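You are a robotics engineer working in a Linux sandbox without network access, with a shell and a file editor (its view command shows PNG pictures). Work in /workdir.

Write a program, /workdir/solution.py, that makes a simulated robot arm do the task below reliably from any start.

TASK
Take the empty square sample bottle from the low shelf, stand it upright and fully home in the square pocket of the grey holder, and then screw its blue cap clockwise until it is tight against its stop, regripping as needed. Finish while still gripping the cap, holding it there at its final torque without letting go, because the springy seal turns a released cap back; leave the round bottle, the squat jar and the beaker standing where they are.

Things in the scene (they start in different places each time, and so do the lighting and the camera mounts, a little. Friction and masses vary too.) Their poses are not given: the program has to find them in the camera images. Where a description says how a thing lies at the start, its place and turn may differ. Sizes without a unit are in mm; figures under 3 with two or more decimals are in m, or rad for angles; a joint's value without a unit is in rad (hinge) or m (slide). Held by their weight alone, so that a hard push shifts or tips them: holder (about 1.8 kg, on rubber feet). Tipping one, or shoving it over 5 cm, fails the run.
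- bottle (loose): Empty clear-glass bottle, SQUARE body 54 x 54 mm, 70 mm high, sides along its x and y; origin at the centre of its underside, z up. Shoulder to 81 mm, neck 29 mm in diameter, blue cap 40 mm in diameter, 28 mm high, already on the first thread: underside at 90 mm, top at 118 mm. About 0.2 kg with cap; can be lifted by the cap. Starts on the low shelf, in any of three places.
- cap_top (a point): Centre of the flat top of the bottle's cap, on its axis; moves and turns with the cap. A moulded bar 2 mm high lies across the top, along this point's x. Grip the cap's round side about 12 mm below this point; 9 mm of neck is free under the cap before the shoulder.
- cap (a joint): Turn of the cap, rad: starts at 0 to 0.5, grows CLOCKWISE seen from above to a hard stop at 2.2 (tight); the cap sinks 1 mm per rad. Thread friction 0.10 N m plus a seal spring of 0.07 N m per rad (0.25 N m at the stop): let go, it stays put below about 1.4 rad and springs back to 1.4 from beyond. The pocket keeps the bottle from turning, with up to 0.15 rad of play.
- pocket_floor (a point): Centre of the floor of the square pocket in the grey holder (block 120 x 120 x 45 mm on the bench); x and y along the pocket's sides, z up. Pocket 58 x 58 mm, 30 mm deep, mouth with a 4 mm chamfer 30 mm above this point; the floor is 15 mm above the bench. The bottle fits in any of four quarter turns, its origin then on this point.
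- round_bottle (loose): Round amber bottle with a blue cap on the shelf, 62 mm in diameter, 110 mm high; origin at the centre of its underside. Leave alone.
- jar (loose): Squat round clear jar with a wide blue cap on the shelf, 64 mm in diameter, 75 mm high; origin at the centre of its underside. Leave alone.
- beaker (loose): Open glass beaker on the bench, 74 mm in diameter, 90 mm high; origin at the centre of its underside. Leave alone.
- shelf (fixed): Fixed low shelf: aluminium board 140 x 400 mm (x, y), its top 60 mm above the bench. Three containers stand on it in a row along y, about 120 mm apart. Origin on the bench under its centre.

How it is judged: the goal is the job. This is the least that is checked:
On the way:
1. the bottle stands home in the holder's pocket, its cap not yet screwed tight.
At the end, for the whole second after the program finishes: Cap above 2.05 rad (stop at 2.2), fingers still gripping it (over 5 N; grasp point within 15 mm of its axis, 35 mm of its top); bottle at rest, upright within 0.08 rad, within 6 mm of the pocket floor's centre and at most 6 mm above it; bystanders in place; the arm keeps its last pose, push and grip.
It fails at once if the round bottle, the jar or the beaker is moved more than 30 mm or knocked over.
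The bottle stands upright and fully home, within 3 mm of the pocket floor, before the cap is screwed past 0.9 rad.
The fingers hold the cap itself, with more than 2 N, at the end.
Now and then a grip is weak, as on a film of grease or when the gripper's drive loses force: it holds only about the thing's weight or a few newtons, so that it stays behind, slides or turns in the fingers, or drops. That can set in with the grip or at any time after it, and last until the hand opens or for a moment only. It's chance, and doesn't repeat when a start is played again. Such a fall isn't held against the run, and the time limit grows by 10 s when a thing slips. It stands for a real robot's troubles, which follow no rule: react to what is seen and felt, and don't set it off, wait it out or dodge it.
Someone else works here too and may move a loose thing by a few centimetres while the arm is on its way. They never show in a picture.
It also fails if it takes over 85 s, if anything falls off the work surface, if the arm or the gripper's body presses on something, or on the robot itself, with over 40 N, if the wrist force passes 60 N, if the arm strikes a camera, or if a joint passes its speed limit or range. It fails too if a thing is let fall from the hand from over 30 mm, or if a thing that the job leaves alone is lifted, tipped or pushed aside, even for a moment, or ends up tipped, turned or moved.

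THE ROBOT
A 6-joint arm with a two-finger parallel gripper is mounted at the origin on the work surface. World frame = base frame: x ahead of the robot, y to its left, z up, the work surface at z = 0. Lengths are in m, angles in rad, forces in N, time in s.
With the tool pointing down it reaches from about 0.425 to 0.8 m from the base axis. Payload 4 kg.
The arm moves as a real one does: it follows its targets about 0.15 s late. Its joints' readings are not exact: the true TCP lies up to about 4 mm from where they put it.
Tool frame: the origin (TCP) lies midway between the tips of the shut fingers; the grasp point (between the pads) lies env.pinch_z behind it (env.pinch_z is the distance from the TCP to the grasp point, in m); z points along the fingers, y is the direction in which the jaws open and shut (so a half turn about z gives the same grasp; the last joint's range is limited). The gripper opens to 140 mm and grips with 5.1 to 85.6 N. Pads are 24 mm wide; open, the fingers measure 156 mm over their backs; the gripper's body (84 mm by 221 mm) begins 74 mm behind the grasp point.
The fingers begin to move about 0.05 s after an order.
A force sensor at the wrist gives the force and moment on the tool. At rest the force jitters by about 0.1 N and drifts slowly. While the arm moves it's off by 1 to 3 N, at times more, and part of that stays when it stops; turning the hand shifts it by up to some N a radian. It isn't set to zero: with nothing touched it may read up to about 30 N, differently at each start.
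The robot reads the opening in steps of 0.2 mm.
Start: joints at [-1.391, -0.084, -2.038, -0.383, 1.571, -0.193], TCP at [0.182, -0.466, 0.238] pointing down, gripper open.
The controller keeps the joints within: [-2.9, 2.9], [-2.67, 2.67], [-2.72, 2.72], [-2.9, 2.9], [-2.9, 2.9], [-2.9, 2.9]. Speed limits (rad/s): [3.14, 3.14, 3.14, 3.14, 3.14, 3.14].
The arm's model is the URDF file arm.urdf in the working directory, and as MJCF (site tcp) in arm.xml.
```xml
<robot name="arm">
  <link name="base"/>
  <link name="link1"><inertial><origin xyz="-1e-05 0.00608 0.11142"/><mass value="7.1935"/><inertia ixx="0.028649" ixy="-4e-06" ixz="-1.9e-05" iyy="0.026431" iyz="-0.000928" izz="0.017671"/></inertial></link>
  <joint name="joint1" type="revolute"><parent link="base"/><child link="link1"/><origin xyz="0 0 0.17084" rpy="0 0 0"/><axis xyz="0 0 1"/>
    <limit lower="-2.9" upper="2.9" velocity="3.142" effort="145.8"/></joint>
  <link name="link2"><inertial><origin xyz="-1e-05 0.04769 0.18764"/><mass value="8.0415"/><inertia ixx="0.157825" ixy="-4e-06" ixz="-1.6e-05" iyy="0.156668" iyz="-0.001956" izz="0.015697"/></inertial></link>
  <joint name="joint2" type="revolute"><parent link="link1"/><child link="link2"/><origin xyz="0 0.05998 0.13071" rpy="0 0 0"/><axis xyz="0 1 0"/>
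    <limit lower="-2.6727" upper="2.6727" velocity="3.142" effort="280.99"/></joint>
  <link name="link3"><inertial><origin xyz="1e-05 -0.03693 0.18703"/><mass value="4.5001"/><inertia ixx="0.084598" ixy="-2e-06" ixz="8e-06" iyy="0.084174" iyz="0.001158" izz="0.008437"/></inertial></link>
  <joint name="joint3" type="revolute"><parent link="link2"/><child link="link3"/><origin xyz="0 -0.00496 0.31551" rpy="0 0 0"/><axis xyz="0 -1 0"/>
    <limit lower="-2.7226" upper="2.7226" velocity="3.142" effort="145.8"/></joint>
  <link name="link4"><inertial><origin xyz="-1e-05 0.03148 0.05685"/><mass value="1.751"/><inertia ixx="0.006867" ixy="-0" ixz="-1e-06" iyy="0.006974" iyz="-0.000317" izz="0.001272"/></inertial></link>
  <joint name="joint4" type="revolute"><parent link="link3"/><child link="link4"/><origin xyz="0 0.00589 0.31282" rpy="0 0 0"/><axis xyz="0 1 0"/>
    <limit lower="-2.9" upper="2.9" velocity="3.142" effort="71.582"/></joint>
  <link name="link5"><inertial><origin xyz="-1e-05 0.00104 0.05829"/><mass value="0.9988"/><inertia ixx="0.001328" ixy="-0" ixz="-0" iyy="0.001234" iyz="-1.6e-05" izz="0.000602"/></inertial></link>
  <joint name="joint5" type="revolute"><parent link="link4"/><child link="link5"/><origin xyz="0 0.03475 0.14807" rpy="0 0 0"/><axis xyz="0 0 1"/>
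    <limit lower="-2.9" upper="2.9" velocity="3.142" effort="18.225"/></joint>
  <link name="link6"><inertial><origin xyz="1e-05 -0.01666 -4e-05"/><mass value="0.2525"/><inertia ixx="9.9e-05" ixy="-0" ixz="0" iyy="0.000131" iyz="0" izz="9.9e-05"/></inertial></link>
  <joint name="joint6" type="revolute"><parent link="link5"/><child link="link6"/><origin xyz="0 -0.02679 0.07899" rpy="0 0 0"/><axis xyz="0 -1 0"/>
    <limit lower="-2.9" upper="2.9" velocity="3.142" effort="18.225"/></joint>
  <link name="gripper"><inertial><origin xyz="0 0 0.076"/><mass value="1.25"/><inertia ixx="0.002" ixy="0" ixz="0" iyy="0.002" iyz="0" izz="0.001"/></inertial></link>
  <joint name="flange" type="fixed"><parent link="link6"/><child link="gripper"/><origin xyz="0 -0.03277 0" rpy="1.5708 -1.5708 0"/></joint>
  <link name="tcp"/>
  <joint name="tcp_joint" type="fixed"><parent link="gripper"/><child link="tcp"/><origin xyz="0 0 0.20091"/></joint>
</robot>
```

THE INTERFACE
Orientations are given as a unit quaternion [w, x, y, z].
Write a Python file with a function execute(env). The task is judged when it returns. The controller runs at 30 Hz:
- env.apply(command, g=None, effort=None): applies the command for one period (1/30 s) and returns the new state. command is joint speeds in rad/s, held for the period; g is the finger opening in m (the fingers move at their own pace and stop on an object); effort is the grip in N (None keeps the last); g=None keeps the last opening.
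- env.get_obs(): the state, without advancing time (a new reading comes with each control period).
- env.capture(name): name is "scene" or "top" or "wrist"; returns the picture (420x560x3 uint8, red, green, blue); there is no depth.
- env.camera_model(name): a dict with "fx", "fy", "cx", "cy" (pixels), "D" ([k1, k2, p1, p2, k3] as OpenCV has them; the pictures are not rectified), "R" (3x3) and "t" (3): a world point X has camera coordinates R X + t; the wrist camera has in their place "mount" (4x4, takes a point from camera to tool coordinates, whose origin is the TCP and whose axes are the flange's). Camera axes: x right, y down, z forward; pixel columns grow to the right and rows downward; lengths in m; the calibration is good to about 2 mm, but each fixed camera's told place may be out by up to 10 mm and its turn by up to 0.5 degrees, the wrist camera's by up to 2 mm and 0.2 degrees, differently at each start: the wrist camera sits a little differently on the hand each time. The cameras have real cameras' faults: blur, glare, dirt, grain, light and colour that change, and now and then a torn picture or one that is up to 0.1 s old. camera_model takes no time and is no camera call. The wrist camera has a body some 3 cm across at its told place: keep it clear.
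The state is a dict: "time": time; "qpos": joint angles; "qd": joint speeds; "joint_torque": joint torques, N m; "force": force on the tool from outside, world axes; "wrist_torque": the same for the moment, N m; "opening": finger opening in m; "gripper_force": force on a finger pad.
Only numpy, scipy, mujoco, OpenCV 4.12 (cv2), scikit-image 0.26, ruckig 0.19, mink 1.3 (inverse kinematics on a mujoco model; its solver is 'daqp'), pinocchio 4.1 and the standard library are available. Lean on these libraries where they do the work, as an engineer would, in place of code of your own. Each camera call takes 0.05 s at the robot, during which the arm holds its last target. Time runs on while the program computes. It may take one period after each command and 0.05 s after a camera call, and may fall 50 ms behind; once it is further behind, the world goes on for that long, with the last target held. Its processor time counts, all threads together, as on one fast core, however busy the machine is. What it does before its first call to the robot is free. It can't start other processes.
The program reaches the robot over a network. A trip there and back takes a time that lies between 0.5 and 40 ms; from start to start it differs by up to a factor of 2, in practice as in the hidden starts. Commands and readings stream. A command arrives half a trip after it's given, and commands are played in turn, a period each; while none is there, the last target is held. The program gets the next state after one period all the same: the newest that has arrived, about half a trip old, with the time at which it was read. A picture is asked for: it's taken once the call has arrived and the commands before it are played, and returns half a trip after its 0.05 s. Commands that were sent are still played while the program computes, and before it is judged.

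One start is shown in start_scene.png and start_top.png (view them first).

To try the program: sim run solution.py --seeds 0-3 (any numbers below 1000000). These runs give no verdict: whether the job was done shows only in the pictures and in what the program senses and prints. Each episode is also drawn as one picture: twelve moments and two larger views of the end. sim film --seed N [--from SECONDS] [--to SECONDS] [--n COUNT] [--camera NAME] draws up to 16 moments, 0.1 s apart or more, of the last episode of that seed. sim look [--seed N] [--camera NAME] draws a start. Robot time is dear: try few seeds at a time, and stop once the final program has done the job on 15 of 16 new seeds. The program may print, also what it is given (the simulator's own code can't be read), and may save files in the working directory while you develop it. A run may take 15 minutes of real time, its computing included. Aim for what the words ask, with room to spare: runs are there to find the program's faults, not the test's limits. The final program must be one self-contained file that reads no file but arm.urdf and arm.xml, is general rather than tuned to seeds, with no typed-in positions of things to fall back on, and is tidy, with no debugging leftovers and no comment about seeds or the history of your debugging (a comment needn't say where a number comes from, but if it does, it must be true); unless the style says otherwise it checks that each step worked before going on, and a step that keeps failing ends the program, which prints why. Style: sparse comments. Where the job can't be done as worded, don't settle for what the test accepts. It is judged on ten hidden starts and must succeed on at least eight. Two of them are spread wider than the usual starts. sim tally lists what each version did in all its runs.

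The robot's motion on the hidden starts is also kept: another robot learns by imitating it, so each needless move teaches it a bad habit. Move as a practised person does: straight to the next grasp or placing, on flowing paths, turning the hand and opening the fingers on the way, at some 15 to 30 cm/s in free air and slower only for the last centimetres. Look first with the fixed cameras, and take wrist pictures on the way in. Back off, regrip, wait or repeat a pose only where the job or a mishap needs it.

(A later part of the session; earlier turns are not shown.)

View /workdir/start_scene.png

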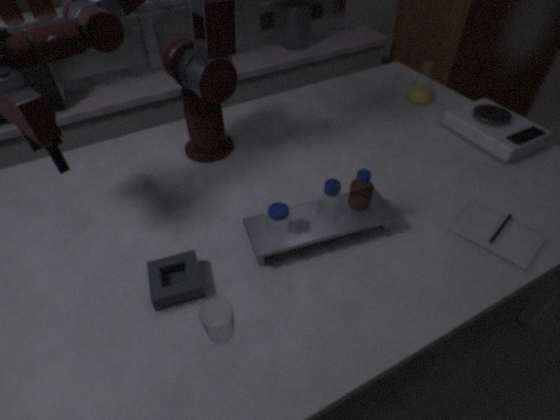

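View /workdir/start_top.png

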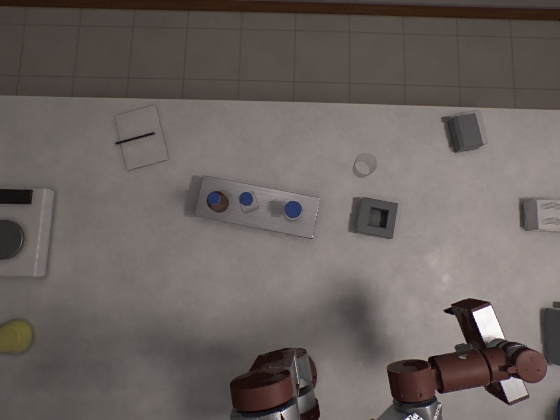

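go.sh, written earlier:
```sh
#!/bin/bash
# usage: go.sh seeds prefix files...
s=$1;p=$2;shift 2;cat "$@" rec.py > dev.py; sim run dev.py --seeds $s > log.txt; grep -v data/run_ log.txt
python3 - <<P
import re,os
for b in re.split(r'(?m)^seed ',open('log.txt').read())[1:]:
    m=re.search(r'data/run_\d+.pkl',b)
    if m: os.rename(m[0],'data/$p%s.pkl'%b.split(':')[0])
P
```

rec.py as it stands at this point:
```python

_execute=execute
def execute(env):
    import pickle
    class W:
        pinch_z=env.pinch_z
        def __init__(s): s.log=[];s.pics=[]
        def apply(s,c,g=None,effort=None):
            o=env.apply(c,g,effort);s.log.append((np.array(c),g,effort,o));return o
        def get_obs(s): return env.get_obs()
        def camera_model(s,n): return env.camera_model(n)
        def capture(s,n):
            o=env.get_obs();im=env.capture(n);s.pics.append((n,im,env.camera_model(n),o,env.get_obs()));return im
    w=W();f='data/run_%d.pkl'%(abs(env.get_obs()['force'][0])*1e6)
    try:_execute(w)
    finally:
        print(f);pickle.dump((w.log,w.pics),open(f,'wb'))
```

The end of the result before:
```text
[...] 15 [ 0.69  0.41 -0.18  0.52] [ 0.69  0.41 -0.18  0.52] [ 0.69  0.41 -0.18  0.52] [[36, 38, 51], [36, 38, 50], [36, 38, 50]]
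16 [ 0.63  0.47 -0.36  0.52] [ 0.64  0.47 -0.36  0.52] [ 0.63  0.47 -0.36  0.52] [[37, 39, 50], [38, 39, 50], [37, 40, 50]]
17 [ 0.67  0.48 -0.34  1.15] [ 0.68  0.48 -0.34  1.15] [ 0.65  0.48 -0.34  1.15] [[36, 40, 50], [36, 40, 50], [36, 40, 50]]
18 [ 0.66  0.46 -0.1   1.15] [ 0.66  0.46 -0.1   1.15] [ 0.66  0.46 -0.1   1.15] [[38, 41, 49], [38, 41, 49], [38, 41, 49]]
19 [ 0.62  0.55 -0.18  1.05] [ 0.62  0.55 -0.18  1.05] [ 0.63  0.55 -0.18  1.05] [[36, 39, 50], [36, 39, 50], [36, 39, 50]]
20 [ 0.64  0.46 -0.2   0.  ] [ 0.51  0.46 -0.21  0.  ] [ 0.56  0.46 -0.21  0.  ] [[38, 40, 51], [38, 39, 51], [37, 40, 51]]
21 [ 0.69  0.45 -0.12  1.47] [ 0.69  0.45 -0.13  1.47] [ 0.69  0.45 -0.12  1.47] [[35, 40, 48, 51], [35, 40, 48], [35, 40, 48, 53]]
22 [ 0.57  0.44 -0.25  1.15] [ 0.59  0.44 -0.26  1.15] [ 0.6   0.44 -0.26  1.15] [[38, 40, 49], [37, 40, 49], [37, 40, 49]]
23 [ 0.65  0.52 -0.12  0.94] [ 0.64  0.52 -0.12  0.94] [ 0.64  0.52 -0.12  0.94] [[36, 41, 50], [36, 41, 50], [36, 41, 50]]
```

```bash
cd /workdir; cat > job.py <<'E'

def spot_bottle(view, near, span):
    """The upright square bottle in a wrist view as (merit, centre of the cap's top, body yaw), or None."""
    found = []
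    starts = [top for top, _ in find_caps(view, near[2], near[:2] - span, near[:2] + span, 0.35)]
    for start in [near, *starts]:
        top, share = fit_cap(view, start)
        if share > 0.55 and amber(view, top) < 0.05:
            yaw, walls = fit_body(view, top)
            found.append((share * walls, top, yaw))
    return max((f for f in found if f[0] > 0.19), key=lambda f: f[0], default=None)


def middle_yaw(yaws):
    """Median of turns that repeat every quarter turn."""
    mean = np.angle(np.exp(4j * np.array(yaws)).sum()) / 4
    return mean + np.median(wrap(np.array(yaws) - mean, QUARTER))


class Job:
    def __init__(self, env):
        self.arm = Arm(env)
        self.cap = self.others = None  # tops of the bottle's cap and of the bystanders' caps
        self.pocket = self.pocket_yaw = None
        self.held = self.held_yaw = None  # the cap's top and the body's turn, relative to the hand

    def do(self):
        self.survey()
        for _ in range(4):
            try:
                self.pick()
                self.place()
                break
            except Mishap as mishap:
                print(f"{mishap}; picking it again")
                self.find_again()
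        else:
            raise Failure("could not get the bottle into the pocket")
        for attempt in range(4):
            try:
                if attempt or abs(self.held[2] - GRIP_DEPTH) > 0.005:
                    self.regrip()
                return self.screw(free_turn=0.6 if attempt else 1.55)
            except Mishap as mishap:
                print(f"{mishap}; regripping")
        raise Failure("could not screw the cap to its stop")

    def survey(self):
        for _ in range(6):
            top, scene = self.arm.look("top"), self.arm.look("scene")
            score, self.pocket, self.pocket_yaw = find_holder(top, scene)
            caps = find_caps(top, SHELF_TOP + CAP_TOP)
            caps = [c for c in caps if any(0.05 < np.linalg.norm(c[0] - other) < 0.3 for other, _ in caps)]
            misfit = [((size - 2 * CAP_RADIUS) / 0.005) ** 2 + 20 * max(amber(top, at) + amber(scene, at), 0)
                      for at, size in caps]
            if score > 0.35 and caps and min(misfit) < 1.5:
                self.cap = caps.pop(np.argmin(misfit))[0]
                self.others = [at[:2] for at, _ in caps]
                return
        raise Failure("the fixed cameras don't show both the square bottle and the holder")

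    def agreed(self, measure, what):
        """Measure (place, yaw, ...) in wrist pictures until two agree, as one may be torn or old."""
        seen = []
        for _ in range(7):
            new = measure(self.arm.look("wrist"))
            if new is None:
                continue
            for old in seen:
                if np.linalg.norm(new[0] - old[0]) < 0.002 and abs(wrap(new[1] - old[1], QUARTER)) < 0.06:
                    return old, new
            seen.append(new)
        raise Mishap(f"the wrist camera doesn't show {what}")

    def pick(self):
        arm = self.arm
        arm.opening, arm.effort = OPEN, CARRY_GRIP
        hover = self.cap[2] + 0.032
        far = np.linalg.norm(self.cap[:2] - arm.goal[:2]) > 0.05
        arm.go(self.cap[:2], SHELF_TOP + CAP_TOP + 0.07 if far else None, arm.yaw_for(self.cap, WRIST_WOUND + 0.2))
        arm.run(early=0.5)
        arm.go(z=hover, speed=0.18)
        arm.run(early=0.3)
        glimpse = spot_bottle(arm.look("wrist"), self.cap, 0.09)
        if glimpse:
            self.cap = glimpse[1]
            arm.go(self.cap[:2])
        arm.run()
        arm.wait(0.13)

        def measure(view):
            found = spot_bottle(view, self.cap, 0.09) or spot_bottle(view, self.cap, 0.3)
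            return found and found[1:]

        for _ in range(3):
            (_, first_yaw), (self.cap, second_yaw) = self.agreed(measure, "the bottle")
            aside = np.linalg.norm(self.cap[:2] - arm.goal[:2])
            arm.go(self.cap[:2])
            if aside < 0.012:
                break
            arm.run()
            arm.wait(0.2)
        self.descend_to_cap()
        found = spot_bottle(arm.look("wrist"), self.cap, 0.07)
        if found and np.linalg.norm(found[1] - self.cap) > 0.007:
            self.cap = found[1]
            raise Mishap("the bottle was moved")
        self.grip(CARRY_GRIP)

        view = arm.look("wrist")
        top, share = fit_cap(view, self.cap)
        if share > 0.5 and np.linalg.norm(top - self.cap) < 0.005:
            self.cap = top
        self.held = (self.cap - view.hand) @ turn_z(arm.pose[3])
        self.held_yaw = middle_yaw([first_yaw, second_yaw, fit_body(view, self.cap)[0]]) - arm.pose[3]
        print('DBG pick',arm.obs['time'],self.cap,self.held,glimpse and glimpse[0],found and found[0],first_yaw,second_yaw,fit_body(view,self.cap))

    def descend_to_cap(self):
        arm, rest = self.arm, self.arm.load(3)
        arm.go(z=self.cap[2] - GRIP_DEPTH, speed=0.09)
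        while arm.strokes:
            arm.step()
            if np.linalg.norm((arm.load() - rest)[:3]) > 9:
                arm.halt()
                raise Mishap("the fingers met something on the way down")

    def grip(self, effort):
        arm = self.arm
        for _ in range(3):
            arm.opening, arm.effort = 0.0, effort
            firm = 0
            for _ in range(24):
                arm.step()
                firm += arm.obs["gripper_force"] > 0.8 * effort
                if firm == 2:
                    break
            if abs(arm.obs["opening"] - 2 * CAP_RADIUS) > 0.004:
                raise Mishap("the fingers did not close on the cap")
            if firm == 2:
                arm.holding = True
                return
            arm.opening = OPEN
            arm.wait(0.3)
        raise Failure("the grip stays weak")

    def held_cap(self, view):
        """The held cap's top in the world, following any slide between the fingers."""
        turn = turn_z(self.arm.pose[3])
        fits = [fit_cap(view, view.hand + turn @ self.held + slide * UP, np.array([turn[:, 1], UP]))
                for slide in (0, -0.012)]
        top, share = max(fits, key=lambda f: f[1])
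        return top if share > 0.5 else view.hand + turn @ self.held

    def hand_height(self, base):
        return base + CAP_TOP - self.held[2]

    def over_pocket(self, yaw):
        return self.pocket - (turn_z(yaw) @ self.held)[:2]

    def square_yaw(self, near):
        return near + wrap(self.pocket_yaw - self.held_yaw - near, QUARTER)

    def in_pocket(self, top):
        return np.linalg.norm(top[:2] - self.pocket) < 0.04 and abs(top[2] - CAP_TOP - POCKET_FLOOR) < 0.005

    def place(self):
        arm = self.arm
        if self.in_pocket(self.cap):
            self.pocket = self.cap[:2]
            if self.press_home():
                return
        for _ in range(4):
            self.carry()
            if self.line_up(self.measure_pocket()) and self.press_home():
                return
            print("the bottle is not going into the pocket; looking again")
            arm.halt()
        raise Failure("the bottle does not go into the pocket")

    def carry(self):
        """Bring the bottle to just short of the pocket, where the wrist camera sees past it."""
        arm = self.arm
        yaw = self.square_yaw(arm.yaw_for(self.pocket, WRIST_WOUND))
        end = self.pocket - 0.025 * turn_z(yaw)[:2, 0]
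        path = cartesian(np.linspace(polar(arm.goal[:2]), polar(end), 40).T).T
        gaps = [np.linalg.norm(path - other, axis=1) for other in self.others]
        blocked = len(gaps) < 2 or any(gap.min() < min(0.11, gap[0] - 0.002) for gap in gaps)
        low = self.hand_height(BEAKER_TOP + 0.025)
        arm.go(z=self.hand_height(SHELF_TOP + CAP_TOP + 0.02) if blocked else low)
        arm.run(early=0.4)
        arm.go(end, yaw=yaw)
        if blocked:
            crowded = any(gap[-1] < 0.15 for gap in gaps)
            arm.run(early=0.4 if crowded else 0.65)
            arm.go(z=low)
        arm.run()
        arm.wait(0.13)

    def hide_bottle(self, view, top):
        body = box((-0.029, 0.029), (-0.029, 0.029), (-CAP_TOP, BODY_TOP - CAP_TOP))
        view.clear = view.without(CAP_RIMS * [1.15, 1.15, 1] + top,
                                  body @ turn_z(self.arm.pose[3] + self.held_yaw).T + top)

    def measure_pocket(self):
        """Measure pocket and held cap in the same pictures, so that the camera's mounting error cancels."""
        def measure(view):
            top = self.held_cap(view)
            view.clear = view.without(CAP_RIMS * [1.15, 1.15, 1] + top)
            yaws = self.pocket_yaw + np.radians(np.arange(-20, 21, 4))
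            score, place, yaw = match_holder(view, self.pocket, 0.07, 0.003, yaws)
            print('DBG holder',score,place-self.pocket,fit_holder(view, place, yaw))
            return (*fit_holder(view, place, yaw), top, view) if score > 0.25 else None

        first, (place, yaw, top, view) = self.agreed(measure, "the holder")
        self.pocket, self.pocket_yaw = (first[0] + place) / 2, (first[1] + yaw) / 2
        self.held = (top - view.hand) @ turn_z(self.arm.pose[3])
        self.hide_bottle(view, top)
        return view

    def line_up(self, before):
        """Come down to the pocket's mouth, following the holder if it has been moved since the view before."""
        arm = self.arm
        yaw = self.square_yaw(arm.goal[3])
        arm.go(self.over_pocket(yaw), yaw=yaw)
        arm.run(early=0.45)
        arm.go(z=self.hand_height(HOLDER_TOP + 0.012), speed=0.15)
        arm.run(early=0.1)
        for _ in range(4):
            for _ in range(3):
                view = arm.look("wrist")
                self.hide_bottle(view, view.hand + turn_z(arm.pose[3]) @ self.held)
                shift, likeness = track_holder(before, view, self.pocket, self.pocket_yaw)
                print('DBG track',arm.obs['time'],shift,likeness)
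                if likeness > 0.45 and np.linalg.norm(shift) < 0.0035:
                    return True
            if likeness < 0.35:
                return False
            self.pocket = self.pocket + shift
            arm.go(self.over_pocket(yaw))
            arm.run()
            arm.wait(0.2)
        return False

    def press_home(self):
        """Lower the bottle, giving way sideways, until it presses on something; True if that is the floor."""
        arm = self.arm
        rest, floor = np.median(arm.felt[-15:], axis=0), self.hand_height(POCKET_FLOOR)
        pressed = []
        for _ in range(round(6 / DT)):
            force, height = (arm.load() - rest)[:3], arm.pose[2] - floor
            if force[2] > 4.5 and not pressed:
                arm.strokes, arm.goal[2] = [], max(arm.goal[2], arm.pose[2] - 0.001)
            pressed = pressed + [height] if force[2] > 4.5 else []
            patience = 4 if height < 0.003 else 15
            if height < -0.006 or len(pressed) >= patience and pressed[-patience] - height < 0.0003:
                break
            fastest = np.interp(arm.goal[2] - floor, [0, 0.006, 0.02, 0.027], [0.012, 0.05, 0.05, 0.03])
            arm.goal[2] -= DT * (np.clip(0.0015 * (9 - force[2]), -0.02, fastest) if pressed else fastest)
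            arm.goal[:2] += DT * np.clip(0.002 * excess(force[:2], 1.5), -0.01, 0.01)
            arm.step()
        for _ in range(3):
            view = arm.look("wrist")
            top = self.held_cap(view)
            print('DBG seat',arm.obs['time'],height,force,top-[*self.pocket,CAP_TOP+POCKET_FLOOR])
            if self.in_pocket(top):
                self.cap, self.pocket = top, top[:2]
                self.held = (top - view.hand) @ turn_z(arm.pose[3])
                return True
        return False

    def find_again(self):
        """Back off and find the bottle, from two wrist views if it may have fallen."""
        arm = self.arm
        arm.halt()
        if arm.holding:
            raise Failure("lost sight of the holder while carrying the bottle")
        arm.opening, here = OPEN, arm.goal[:2].copy()
        if np.linalg.norm(here - self.cap[:2]) < 0.045 and arm.goal[2] < self.cap[2] + 0.03:
            arm.go(z=self.cap[2] + 0.032)
            return arm.run(early=0.2)
        arm.go(z=0.28)
        arm.run(early=0.2)
        views = []
        for side in (0, 0.08):
            arm.go(here + side * turn_z(arm.goal[3])[:2, 1])
            arm.run()
            arm.wait(0.4)
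            views.append(arm.look("wrist"))
        found = []
        for support in (0, POCKET_FLOOR, HOLDER_TOP, SHELF_TOP):
            a, b = (spot_bottle(view, np.r_[here, support + CAP_TOP], 0.25) for view in views)
            if a and b:
                found.append((np.linalg.norm(a[1] - b[1]), b[1]))
        print('DBG again',found)
        parallax, self.cap = min(found, key=lambda f: f[0], default=(np.inf, None))
        if parallax > 0.005:
            raise Failure("the bottle is not standing anywhere near where it was lost")

    def regrip(self):
        arm = self.arm
        arm.halt()
        arm.holding, arm.opening = False, OPEN
        arm.wait(0.2)
        arm.go(self.pocket, POCKET_FLOOR + CAP_TOP - GRIP_DEPTH,
               max(arm.goal[3], arm.yaw_for(self.pocket, WRIST_SPENT - 2.7)), spin=1.6)
        arm.run()
        self.grip(SCREW_GRIP)
        self.held = np.array([0, 0, GRIP_DEPTH])

    def screw(self, free_turn):
        """Turn clockwise, briskly for free_turn and then gently, and end pressing the cap on its stop."""
        arm = self.arm
        arm.effort = SCREW_GRIP
        start, rest = arm.goal.copy(), np.median(arm.felt[-30:], axis=0)
        give, spin = np.zeros(3), 0.0

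        def turn(speed):
            give[:] += DT * 0.001 * excess((arm.load() - rest)[:3], np.array([4, 4, 10]))
            give[:] = np.clip(give, [-0.004, -0.004, 0], [0.004, 0.004, 0.002])
            yaw = arm.goal[3] - speed * DT
            swing = (turn_z(start[3]) - turn_z(yaw)) @ [self.held[0], 0, 0]
            arm.goal = np.r_[start[:3] + swing + give - THREAD_PITCH * (start[3] - yaw) * UP, yaw]
            arm.step()

        # The wrist sensor's zero wanders as the hand turns, so the stop is a jump over the recent torque;
        # the last joint's own torque has no such drift and tells a real load from a sliding grip.
        torques, drives = [], []
        while True:
            turned = start[3] - arm.goal[3]
            spin += np.clip((1.2 if turned < free_turn else 0.4) - spin, -4 * DT, 4 * DT)
            turn(spin)
            torques.append(arm.load()[3])
            drives.append(arm.obs["joint_torque"][5])
            if turned > 0.5:
                running = np.median(torques[-11:-4])
                if torques[-1] - running > 0.1 and max(drives[-2:]) > 0.48:
                    break
            if arm.q[5] > WRIST_SPENT or turned > 3.0:
                raise Mishap("the cap's stop did not come")
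            if turned > free_turn + 0.3 and np.median(drives[-10:]) < 0.3:
                raise Mishap("the fingers slide round the cap")

        stop, steady = arm.pose[3], 0
        arm.goal[3] = stop
        for _ in range(round(3 / DT)):
            press = arm.load(2)[3] - running
            turn(np.clip(0.4 * excess(STOP_TORQUE - press, 0.04), -0.05, 0.1))
            firm = press > 0.5 * STOP_TORQUE and arm.obs["gripper_force"] > 0.5 * SCREW_GRIP
            steady = steady + 1 if firm and abs(arm.obs["qd"][5]) < 0.03 else 0
            if steady == 10:
                print('DBG stop',press,np.median(drives[-14:-4]),drives[-2:],give,arm.q[5])
                return print(f"cap tight and held after a turn of {start[3] - stop:.2f} rad")
            if stop - arm.pose[3] > 0.08:
                break
        raise Mishap("the torque on the cap did not hold")


def execute(env):
    job = Job(env)
    try:
        job.do()
    except Failure as failure:
        print(f"stopped: {failure}")
E
sed -i 's/^CARRY_GRIP, SCREW_GRIP.*/&\nSTOP_TORQUE = 0.18  # N m on the stop, beyond thread and seal/; s/^CAP_RADIUS.*/&\nTHREAD_PITCH = 0.001  # m per rad/' head.py; sed -i 's/^    import pickle/    import pickle;np.set_printoptions(precision=4,suppress=True,legacy="1.25")/' rec.py; ./go.sh 8-13 g head.py job.py | grep -v drawn
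```

```text
seed 8: ran (22.45 s, 0.05 s of it while the program computed)
  peaks (forces smoothed over 0.04 s; joint_speed as a share of its limit): {'wrist_N': 13.0, 'joint_speed': 0.38}; upsets: ['holder was moved 16 mm at 6.7 s']
  printed:
    DBG pick 4.175 [0.4695 0.0049 0.178 ] [-0.001   0.0013  0.0114] 0.762890100479126 0.6111267805099487 0.8552113334772214 0.8552113334772214 (0.8552113334772214, 0.61720735)
    DBG holder 0.5883433 [0.0011 0.0041] (array([ 0.3788, -0.2347]), 0.4976732175465824)
    DBG holder 0.58754355 [0.0011 0.0041] (array([ 0.3789, -0.2345]), 0.4980642051882049)
    DBG track 6.925 [0.0094 0.012 ] 0.8398649096488953
    DBG track 6.975 [0.0094 0.012 ] 0.8158780336380005
    DBG track 7.025 [0.0085 0.0137] 0.7874466180801392
    DBG track 7.75 [0.0112 0.0129] 0.8070212602615356
    DBG track 7.8 [0.0112 0.0129] 0.806357204914093
    DBG track 7.85 [0.0112 0.0129] 0.8044214248657227
    DBG track 8.5667 [0.0129 0.0139] 0.83430415391922
    DBG track 8.6167 [0.0129 0.0139] 0.8349447250366211
    DBG track 8.6667 [0.0129 0.0139] 0.8337311744689941
    DBG track 9.3833 [0.0147 0.0148] 0.7988678812980652
    DBG track 9.4333 [0.0147 0.0148] 0.7939444780349731
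    DBG track 9.4917 [0.0147 0.0148] 0.7946171164512634
    the bottle is not going into the pocket; looking again
    DBG holder 0.3015042 [-0.0362 -0.0402] (array([ 0.3938, -0.2189]), 0.4953231101771605)
    DBG holder 0.30470943 [-0.0377 -0.0403] (array([ 0.3882, -0.2219]), 0.4935090187323967)
    DBG holder 0.30406252 [-0.0362 -0.0402] (array([ 0.394, -0.219]), 0.49640338803830397)
    DBG track 12.125 [-0.0018 -0.001 ] 0.8307938575744629
    DBG seat 13.6417 0.02889012476637262 [-0.8407 -1.2984  7.2871] [-0.0003 -0.0002  0.029 ]
    DBG seat 13.6917 0.02889012476637262 [-0.8407 -1.2984  7.2871] [-0.0003 -0.0003  0.0291]
    DBG seat 13.7417 0.02889012476637262 [-0.8407 -1.2984  7.2871] [-0.0003 -0.0002  0.029 ]
    the bottle is not going into the pocket; looking again
    DBG holder 0.589751 [-0.0053 -0.0029] (array([ 0.388 , -0.2215]), 0.49592458571559295)
    DBG holder 0.5816132 [-0.0053 -0.0029] (array([ 0.3882, -0.2215]), 0.49566641005597095)
    DBG track 15.6333 [0.0018 0.001 ] 0.8266556859016418
    DBG seat 17.2167 -0.0009603418702339717 [-3.6537  2.101   9.4693] [ 0.0011 -0.0006 -0.0002]
    DBG stop 0.2628501756500484 0.46731669138348175 [0.4394708946860615, 0.5377462361691082] [0. 0. 0.] 1.2334407237661287
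    cap tight and held after a turn of 2.19 rad
seed 9: ran (23.89 s, 0.05 s of it while the program computed)
  peaks (forces smoothed over 0.04 s; joint_speed as a share of its limit): {'wrist_N': 8.53, 'joint_speed': 0.38}; upsets: ['holder was moved 22 mm at 7.8 s']
  printed:
    DBG pick 4.775 [0.4953 0.157  0.178 ] [-0.0005 -0.0001  0.0114] 0.4441712498664856 0.3548737168312073 0.6370451769779303 0.6370451769779303 (0.619591884457987, 0.34419566)
    DBG holder 0.46684447 [-0.0111 -0.0062] (array([ 0.4826, -0.1779]), 1.2979514811613688)
    DBG holder 0.47092646 [-0.0111 -0.0062] (array([ 0.4825, -0.1778]), 1.2970787584426813)
    DBG track 8.1333 [-0.0153 -0.0102] 0.49945855140686035
    DBG track 8.1833 [-0.0153 -0.0102] 0.48059558868408203
    DBG track 8.2333 [-0.0153 -0.0102] 0.46996814012527466
    DBG track 8.95 [-0.0178 -0.0116] 0.6017517447471619
    DBG track 9.0 [-0.0178 -0.0116] 0.6342955231666565
    DBG track 9.0583 [-0.0178 -0.0116] 0.612951934337616
    DBG track 9.8083 [-0.0197 -0.0111] 0.8452237844467163
    DBG track 9.8583 [-0.0197 -0.0111] 0.8477987051010132
    DBG track 9.9083 [-0.0197 -0.0111] 0.8488017320632935
    DBG track 10.6583 [-0.0197 -0.0111] 0.8214815855026245
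    DBG track 10.7083 [-0.0197 -0.0111] 0.8291268944740295
    DBG track 10.7667 [-0.0197 -0.0111] 0.8240885734558105
    the bottle is not going into the pocket; looking again
    DBG holder 0.5997048 [0.0534 0.0349] (array([ 0.4636, -0.1883]), 1.3052368798301675)
    DBG holder 0.60597485 [0.0534 0.0349] (array([ 0.4634, -0.1885]), 1.3044172966855963)
    DBG track 13.6167 [ 0.0039 -0.0011] 0.6554177403450012
    DBG track 13.6667 [ 0.0039 -0.0011] 0.6404645442962646
    DBG track 13.7167 [ 0.0039 -0.0011] 0.6167893409729004
    DBG track 14.2417 [0.0044 0.0009] 0.621711790561676
    DBG track 14.2917 [0.0044 0.0009] 0.628490149974823
    DBG track 14.3417 [0.0044 0.0009] 0.6224849224090576
    DBG track 14.8917 [0.0063 0.0004] 0.6308712959289551
    DBG track 14.9417 [0.0063 0.0004] 0.6338908672332764
    DBG track 14.9917 [0.0063 0.0004] 0.6281919479370117
    DBG track 15.5833 [0.0063 0.0004] 0.6733934283256531
    DBG track 15.6333 [0.0063 0.0004] 0.674777090549469
    DBG track 15.6833 [0.0063 0.0004] 0.6691556572914124
    the bottle is not going into the pocket; looking again
    DBG holder 0.42108315 [-0.0218 -0.0003] (array([ 0.4629, -0.1887]), 1.315365060357679)
    DBG holder 0.42743957 [-0.0218 -0.0003] (array([ 0.4632, -0.1887]), 1.3158268997887408)
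    DBG track 17.9333 [0. 0.] 0.8492388725280762
    DBG seat 19.4583 0.0002824602673786869 [-3.363   3.177   9.3821] [ 0.0015 -0.0002  0.0008]
    DBG stop 0.25814790830712997 0.4114093832999895 [0.4378062216143741, 0.6261177305940463] [-0.0005  0.      0.    ] 1.2696395659004351
    cap tight and held after a turn of 1.87 rad
seed 10: ran (13.54 s, 0.11 s of it while the program computed)
  peaks (forces smoothed over 0.04 s; joint_speed as a share of its limit): {'wrist_N': 7.66, 'joint_speed': 0.38}
  printed:
    DBG pick 4.2833 [0.5135 0.0094 0.178 ] [-0.0007  0.0019  0.0114] 0.5527008175849915 0.7229925394058228 1.4311699866353502 1.4311699866353502 (1.4311699866353502, 0.68067944)
    DBG holder 0.49745703 [ 0.0012 -0.0027] (array([ 0.4663, -0.2119]), 0.41942604502377195)
    DBG holder 0.50284183 [ 0.004  -0.0015] (array([ 0.4663, -0.2118]), 0.4215017686218216)
    DBG track 6.9917 [0. 0.] 0.8051772713661194
    DBG seat 8.5083 5.953617891754637e-06 [-2.8449  1.7797  8.058 ] [ 0.001  -0.0006  0.0007]
    DBG stop 0.26515880669266056 0.44539740088667396 [0.450078245998147, 0.5055016200022049] [0. 0. 0.] 1.8886752055623126
    cap tight and held after a turn of 2.11 rad
seed 11: ran (15.84 s, 0.11 s of it while the program computed)
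  peaks (forces smoothed over 0.04 s; joint_speed as a share of its limit): {'wrist_N': 7.96, 'joint_speed': 0.38}
  printed:
    DBG pick 5.1917 [0.6013 0.2183 0.178 ] [-0.0005  0.      0.0114] 0.37006931006908417 0.4895508289337158 0.49741883681838395 0.49741883681838395 (0.4799655442984406, 0.46218637)
    DBG holder 0.49581012 [ 0.0086 -0.0028] (array([ 0.5897, -0.229 ]), 1.2008434760931501)
    DBG holder 0.5012692 [ 0.0086 -0.0028] (array([ 0.5897, -0.229 ]), 1.2050875772290184)
    DBG track 9.1583 [ 0.0019 -0.0007] 0.7716870903968811
    DBG seat 10.675 0.0005961848091045885 [-3.2371  2.6521  8.3543] [ 0.0015 -0.0003  0.0014]
    DBG stop 0.26516410911885724 0.4534726285100351 [0.5142316239022465, 0.6973142114919921] [0. 0. 0.] 1.5010778233503494
    cap tight and held after a turn of 2.15 rad
seed 12: ran (17.82 s)
  peaks (forces smoothed over 0.04 s; joint_speed as a share of its limit): {'wrist_N': 8.65, 'joint_speed': 0.38}
  printed:
    DBG pick 5.1667 [0.5009 0.3155 0.178 ] [-0.0008  0.0009  0.0114] 0.5028246715664864 0.785987377166748 0.3665191429188092 0.3752457891787808 (0.35779249665883756, 0.72164047)
    DBG holder 0.576954 [ 0.0019 -0.0088] (array([ 0.5726, -0.3259]), 0.20924910041187558)
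    DBG holder 0.5432689 [ 0.0019 -0.0088] (array([ 0.5729, -0.3261]), 0.20488421656019076)
    DBG track 9.75 [0.002  0.0004] 0.560152530670166
    DBG seat 10.9083 0.02931267690548034 [-1.7822  0.3746  7.6532] [-0.0004 -0.0002  0.0293]
    DBG seat 10.9583 0.02931267690548034 [-1.7822  0.3746  7.6532] [-0.0004 -0.0003  0.0294]
    DBG seat 11.0083 0.02931267690548034 [-1.7822  0.3746  7.6532] [-0.0004 -0.0003  0.0291]
    the bottle is not going into the pocket; looking again
    DBG holder 0.53114504 [0. 0.] (array([ 0.5708, -0.3263]), 0.22311710931995307)
    DBG holder 0.5217071 [0. 0.] (array([ 0.571, -0.326]), 0.2192153463832138)
    DBG track 12.9333 [0.002  0.0004] 0.751051127910614
    DBG seat 14.4833 -8.49176322987033e-05 [-3.0718  2.3055  8.2125] [ 0.0009 -0.0002  0.0007]
    DBG stop 0.13416077751483457 0.43344382284840416 [0.4379634983284281, 0.5128645323312475] [0. 0. 0.] -0.7446196408530539
    cap tight and held after a turn of 0.95 rad
seed 13: ran (19.57 s)
  peaks (forces smoothed over 0.04 s; joint_speed as a share of its limit): {'wrist_N': 11.57, 'joint_speed': 0.38}; upsets: ['holder was moved 32 mm at 1.2 s']
  printed:
    DBG pick 5.225 [0.5959 0.2725 0.178 ] [-0.0008 -0.0005  0.0113] 0.6297880411148071 0.7539012432098389 0.41015237421866746 0.41015237421866746 (0.41015237421866746, 0.6974096)
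    DBG holder 0.41106713 [-0.0268 -0.0339] (array([ 0.4919, -0.3523]), 0.3329456096885049)
    DBG holder 0.41661817 [-0.0268 -0.0339] (array([ 0.4918, -0.3524]), 0.3336141765538268)
    DBG track 9.65 [0. 0.] 0.8957779407501221
    DBG seat 10.7667 0.029399309677907548 [-0.5071 -0.2584  5.833 ] [-0.0005 -0.0004  0.0294]
    DBG seat 10.8167 0.029399309677907548 [-0.5071 -0.2584  5.833 ] [-0.0006 -0.0004  0.0294]
    DBG seat 10.8667 0.029399309677907548 [-0.5071 -0.2584  5.833 ] [-0.0006 -0.0004  0.0293]
    the bottle is not going into the pocket; looking again
    DBG holder 0.6018203 [-0.0019 -0.0038] (array([ 0.4898, -0.3542]), 0.3295377104920267)
    DBG holder 0.60094184 [-0.0028 -0.001 ] (array([ 0.4898, -0.3542]), 0.3308876757164937)
    DBG track 14.025 [ 0.0006 -0.0019] 0.8135364055633545
    DBG seat 15.575 1.8264211508467465e-07 [-3.0806  2.7288  7.8181] [ 0.0011 -0.0009  0.001 ]
    DBG stop 0.1900688764473477 0.3947818025314279 [0.4112346360224405, 0.4842775112887556] [0. 0. 0.] 0.8091524549792508
    cap tight and held after a turn of 0.99 rad
6 run
```

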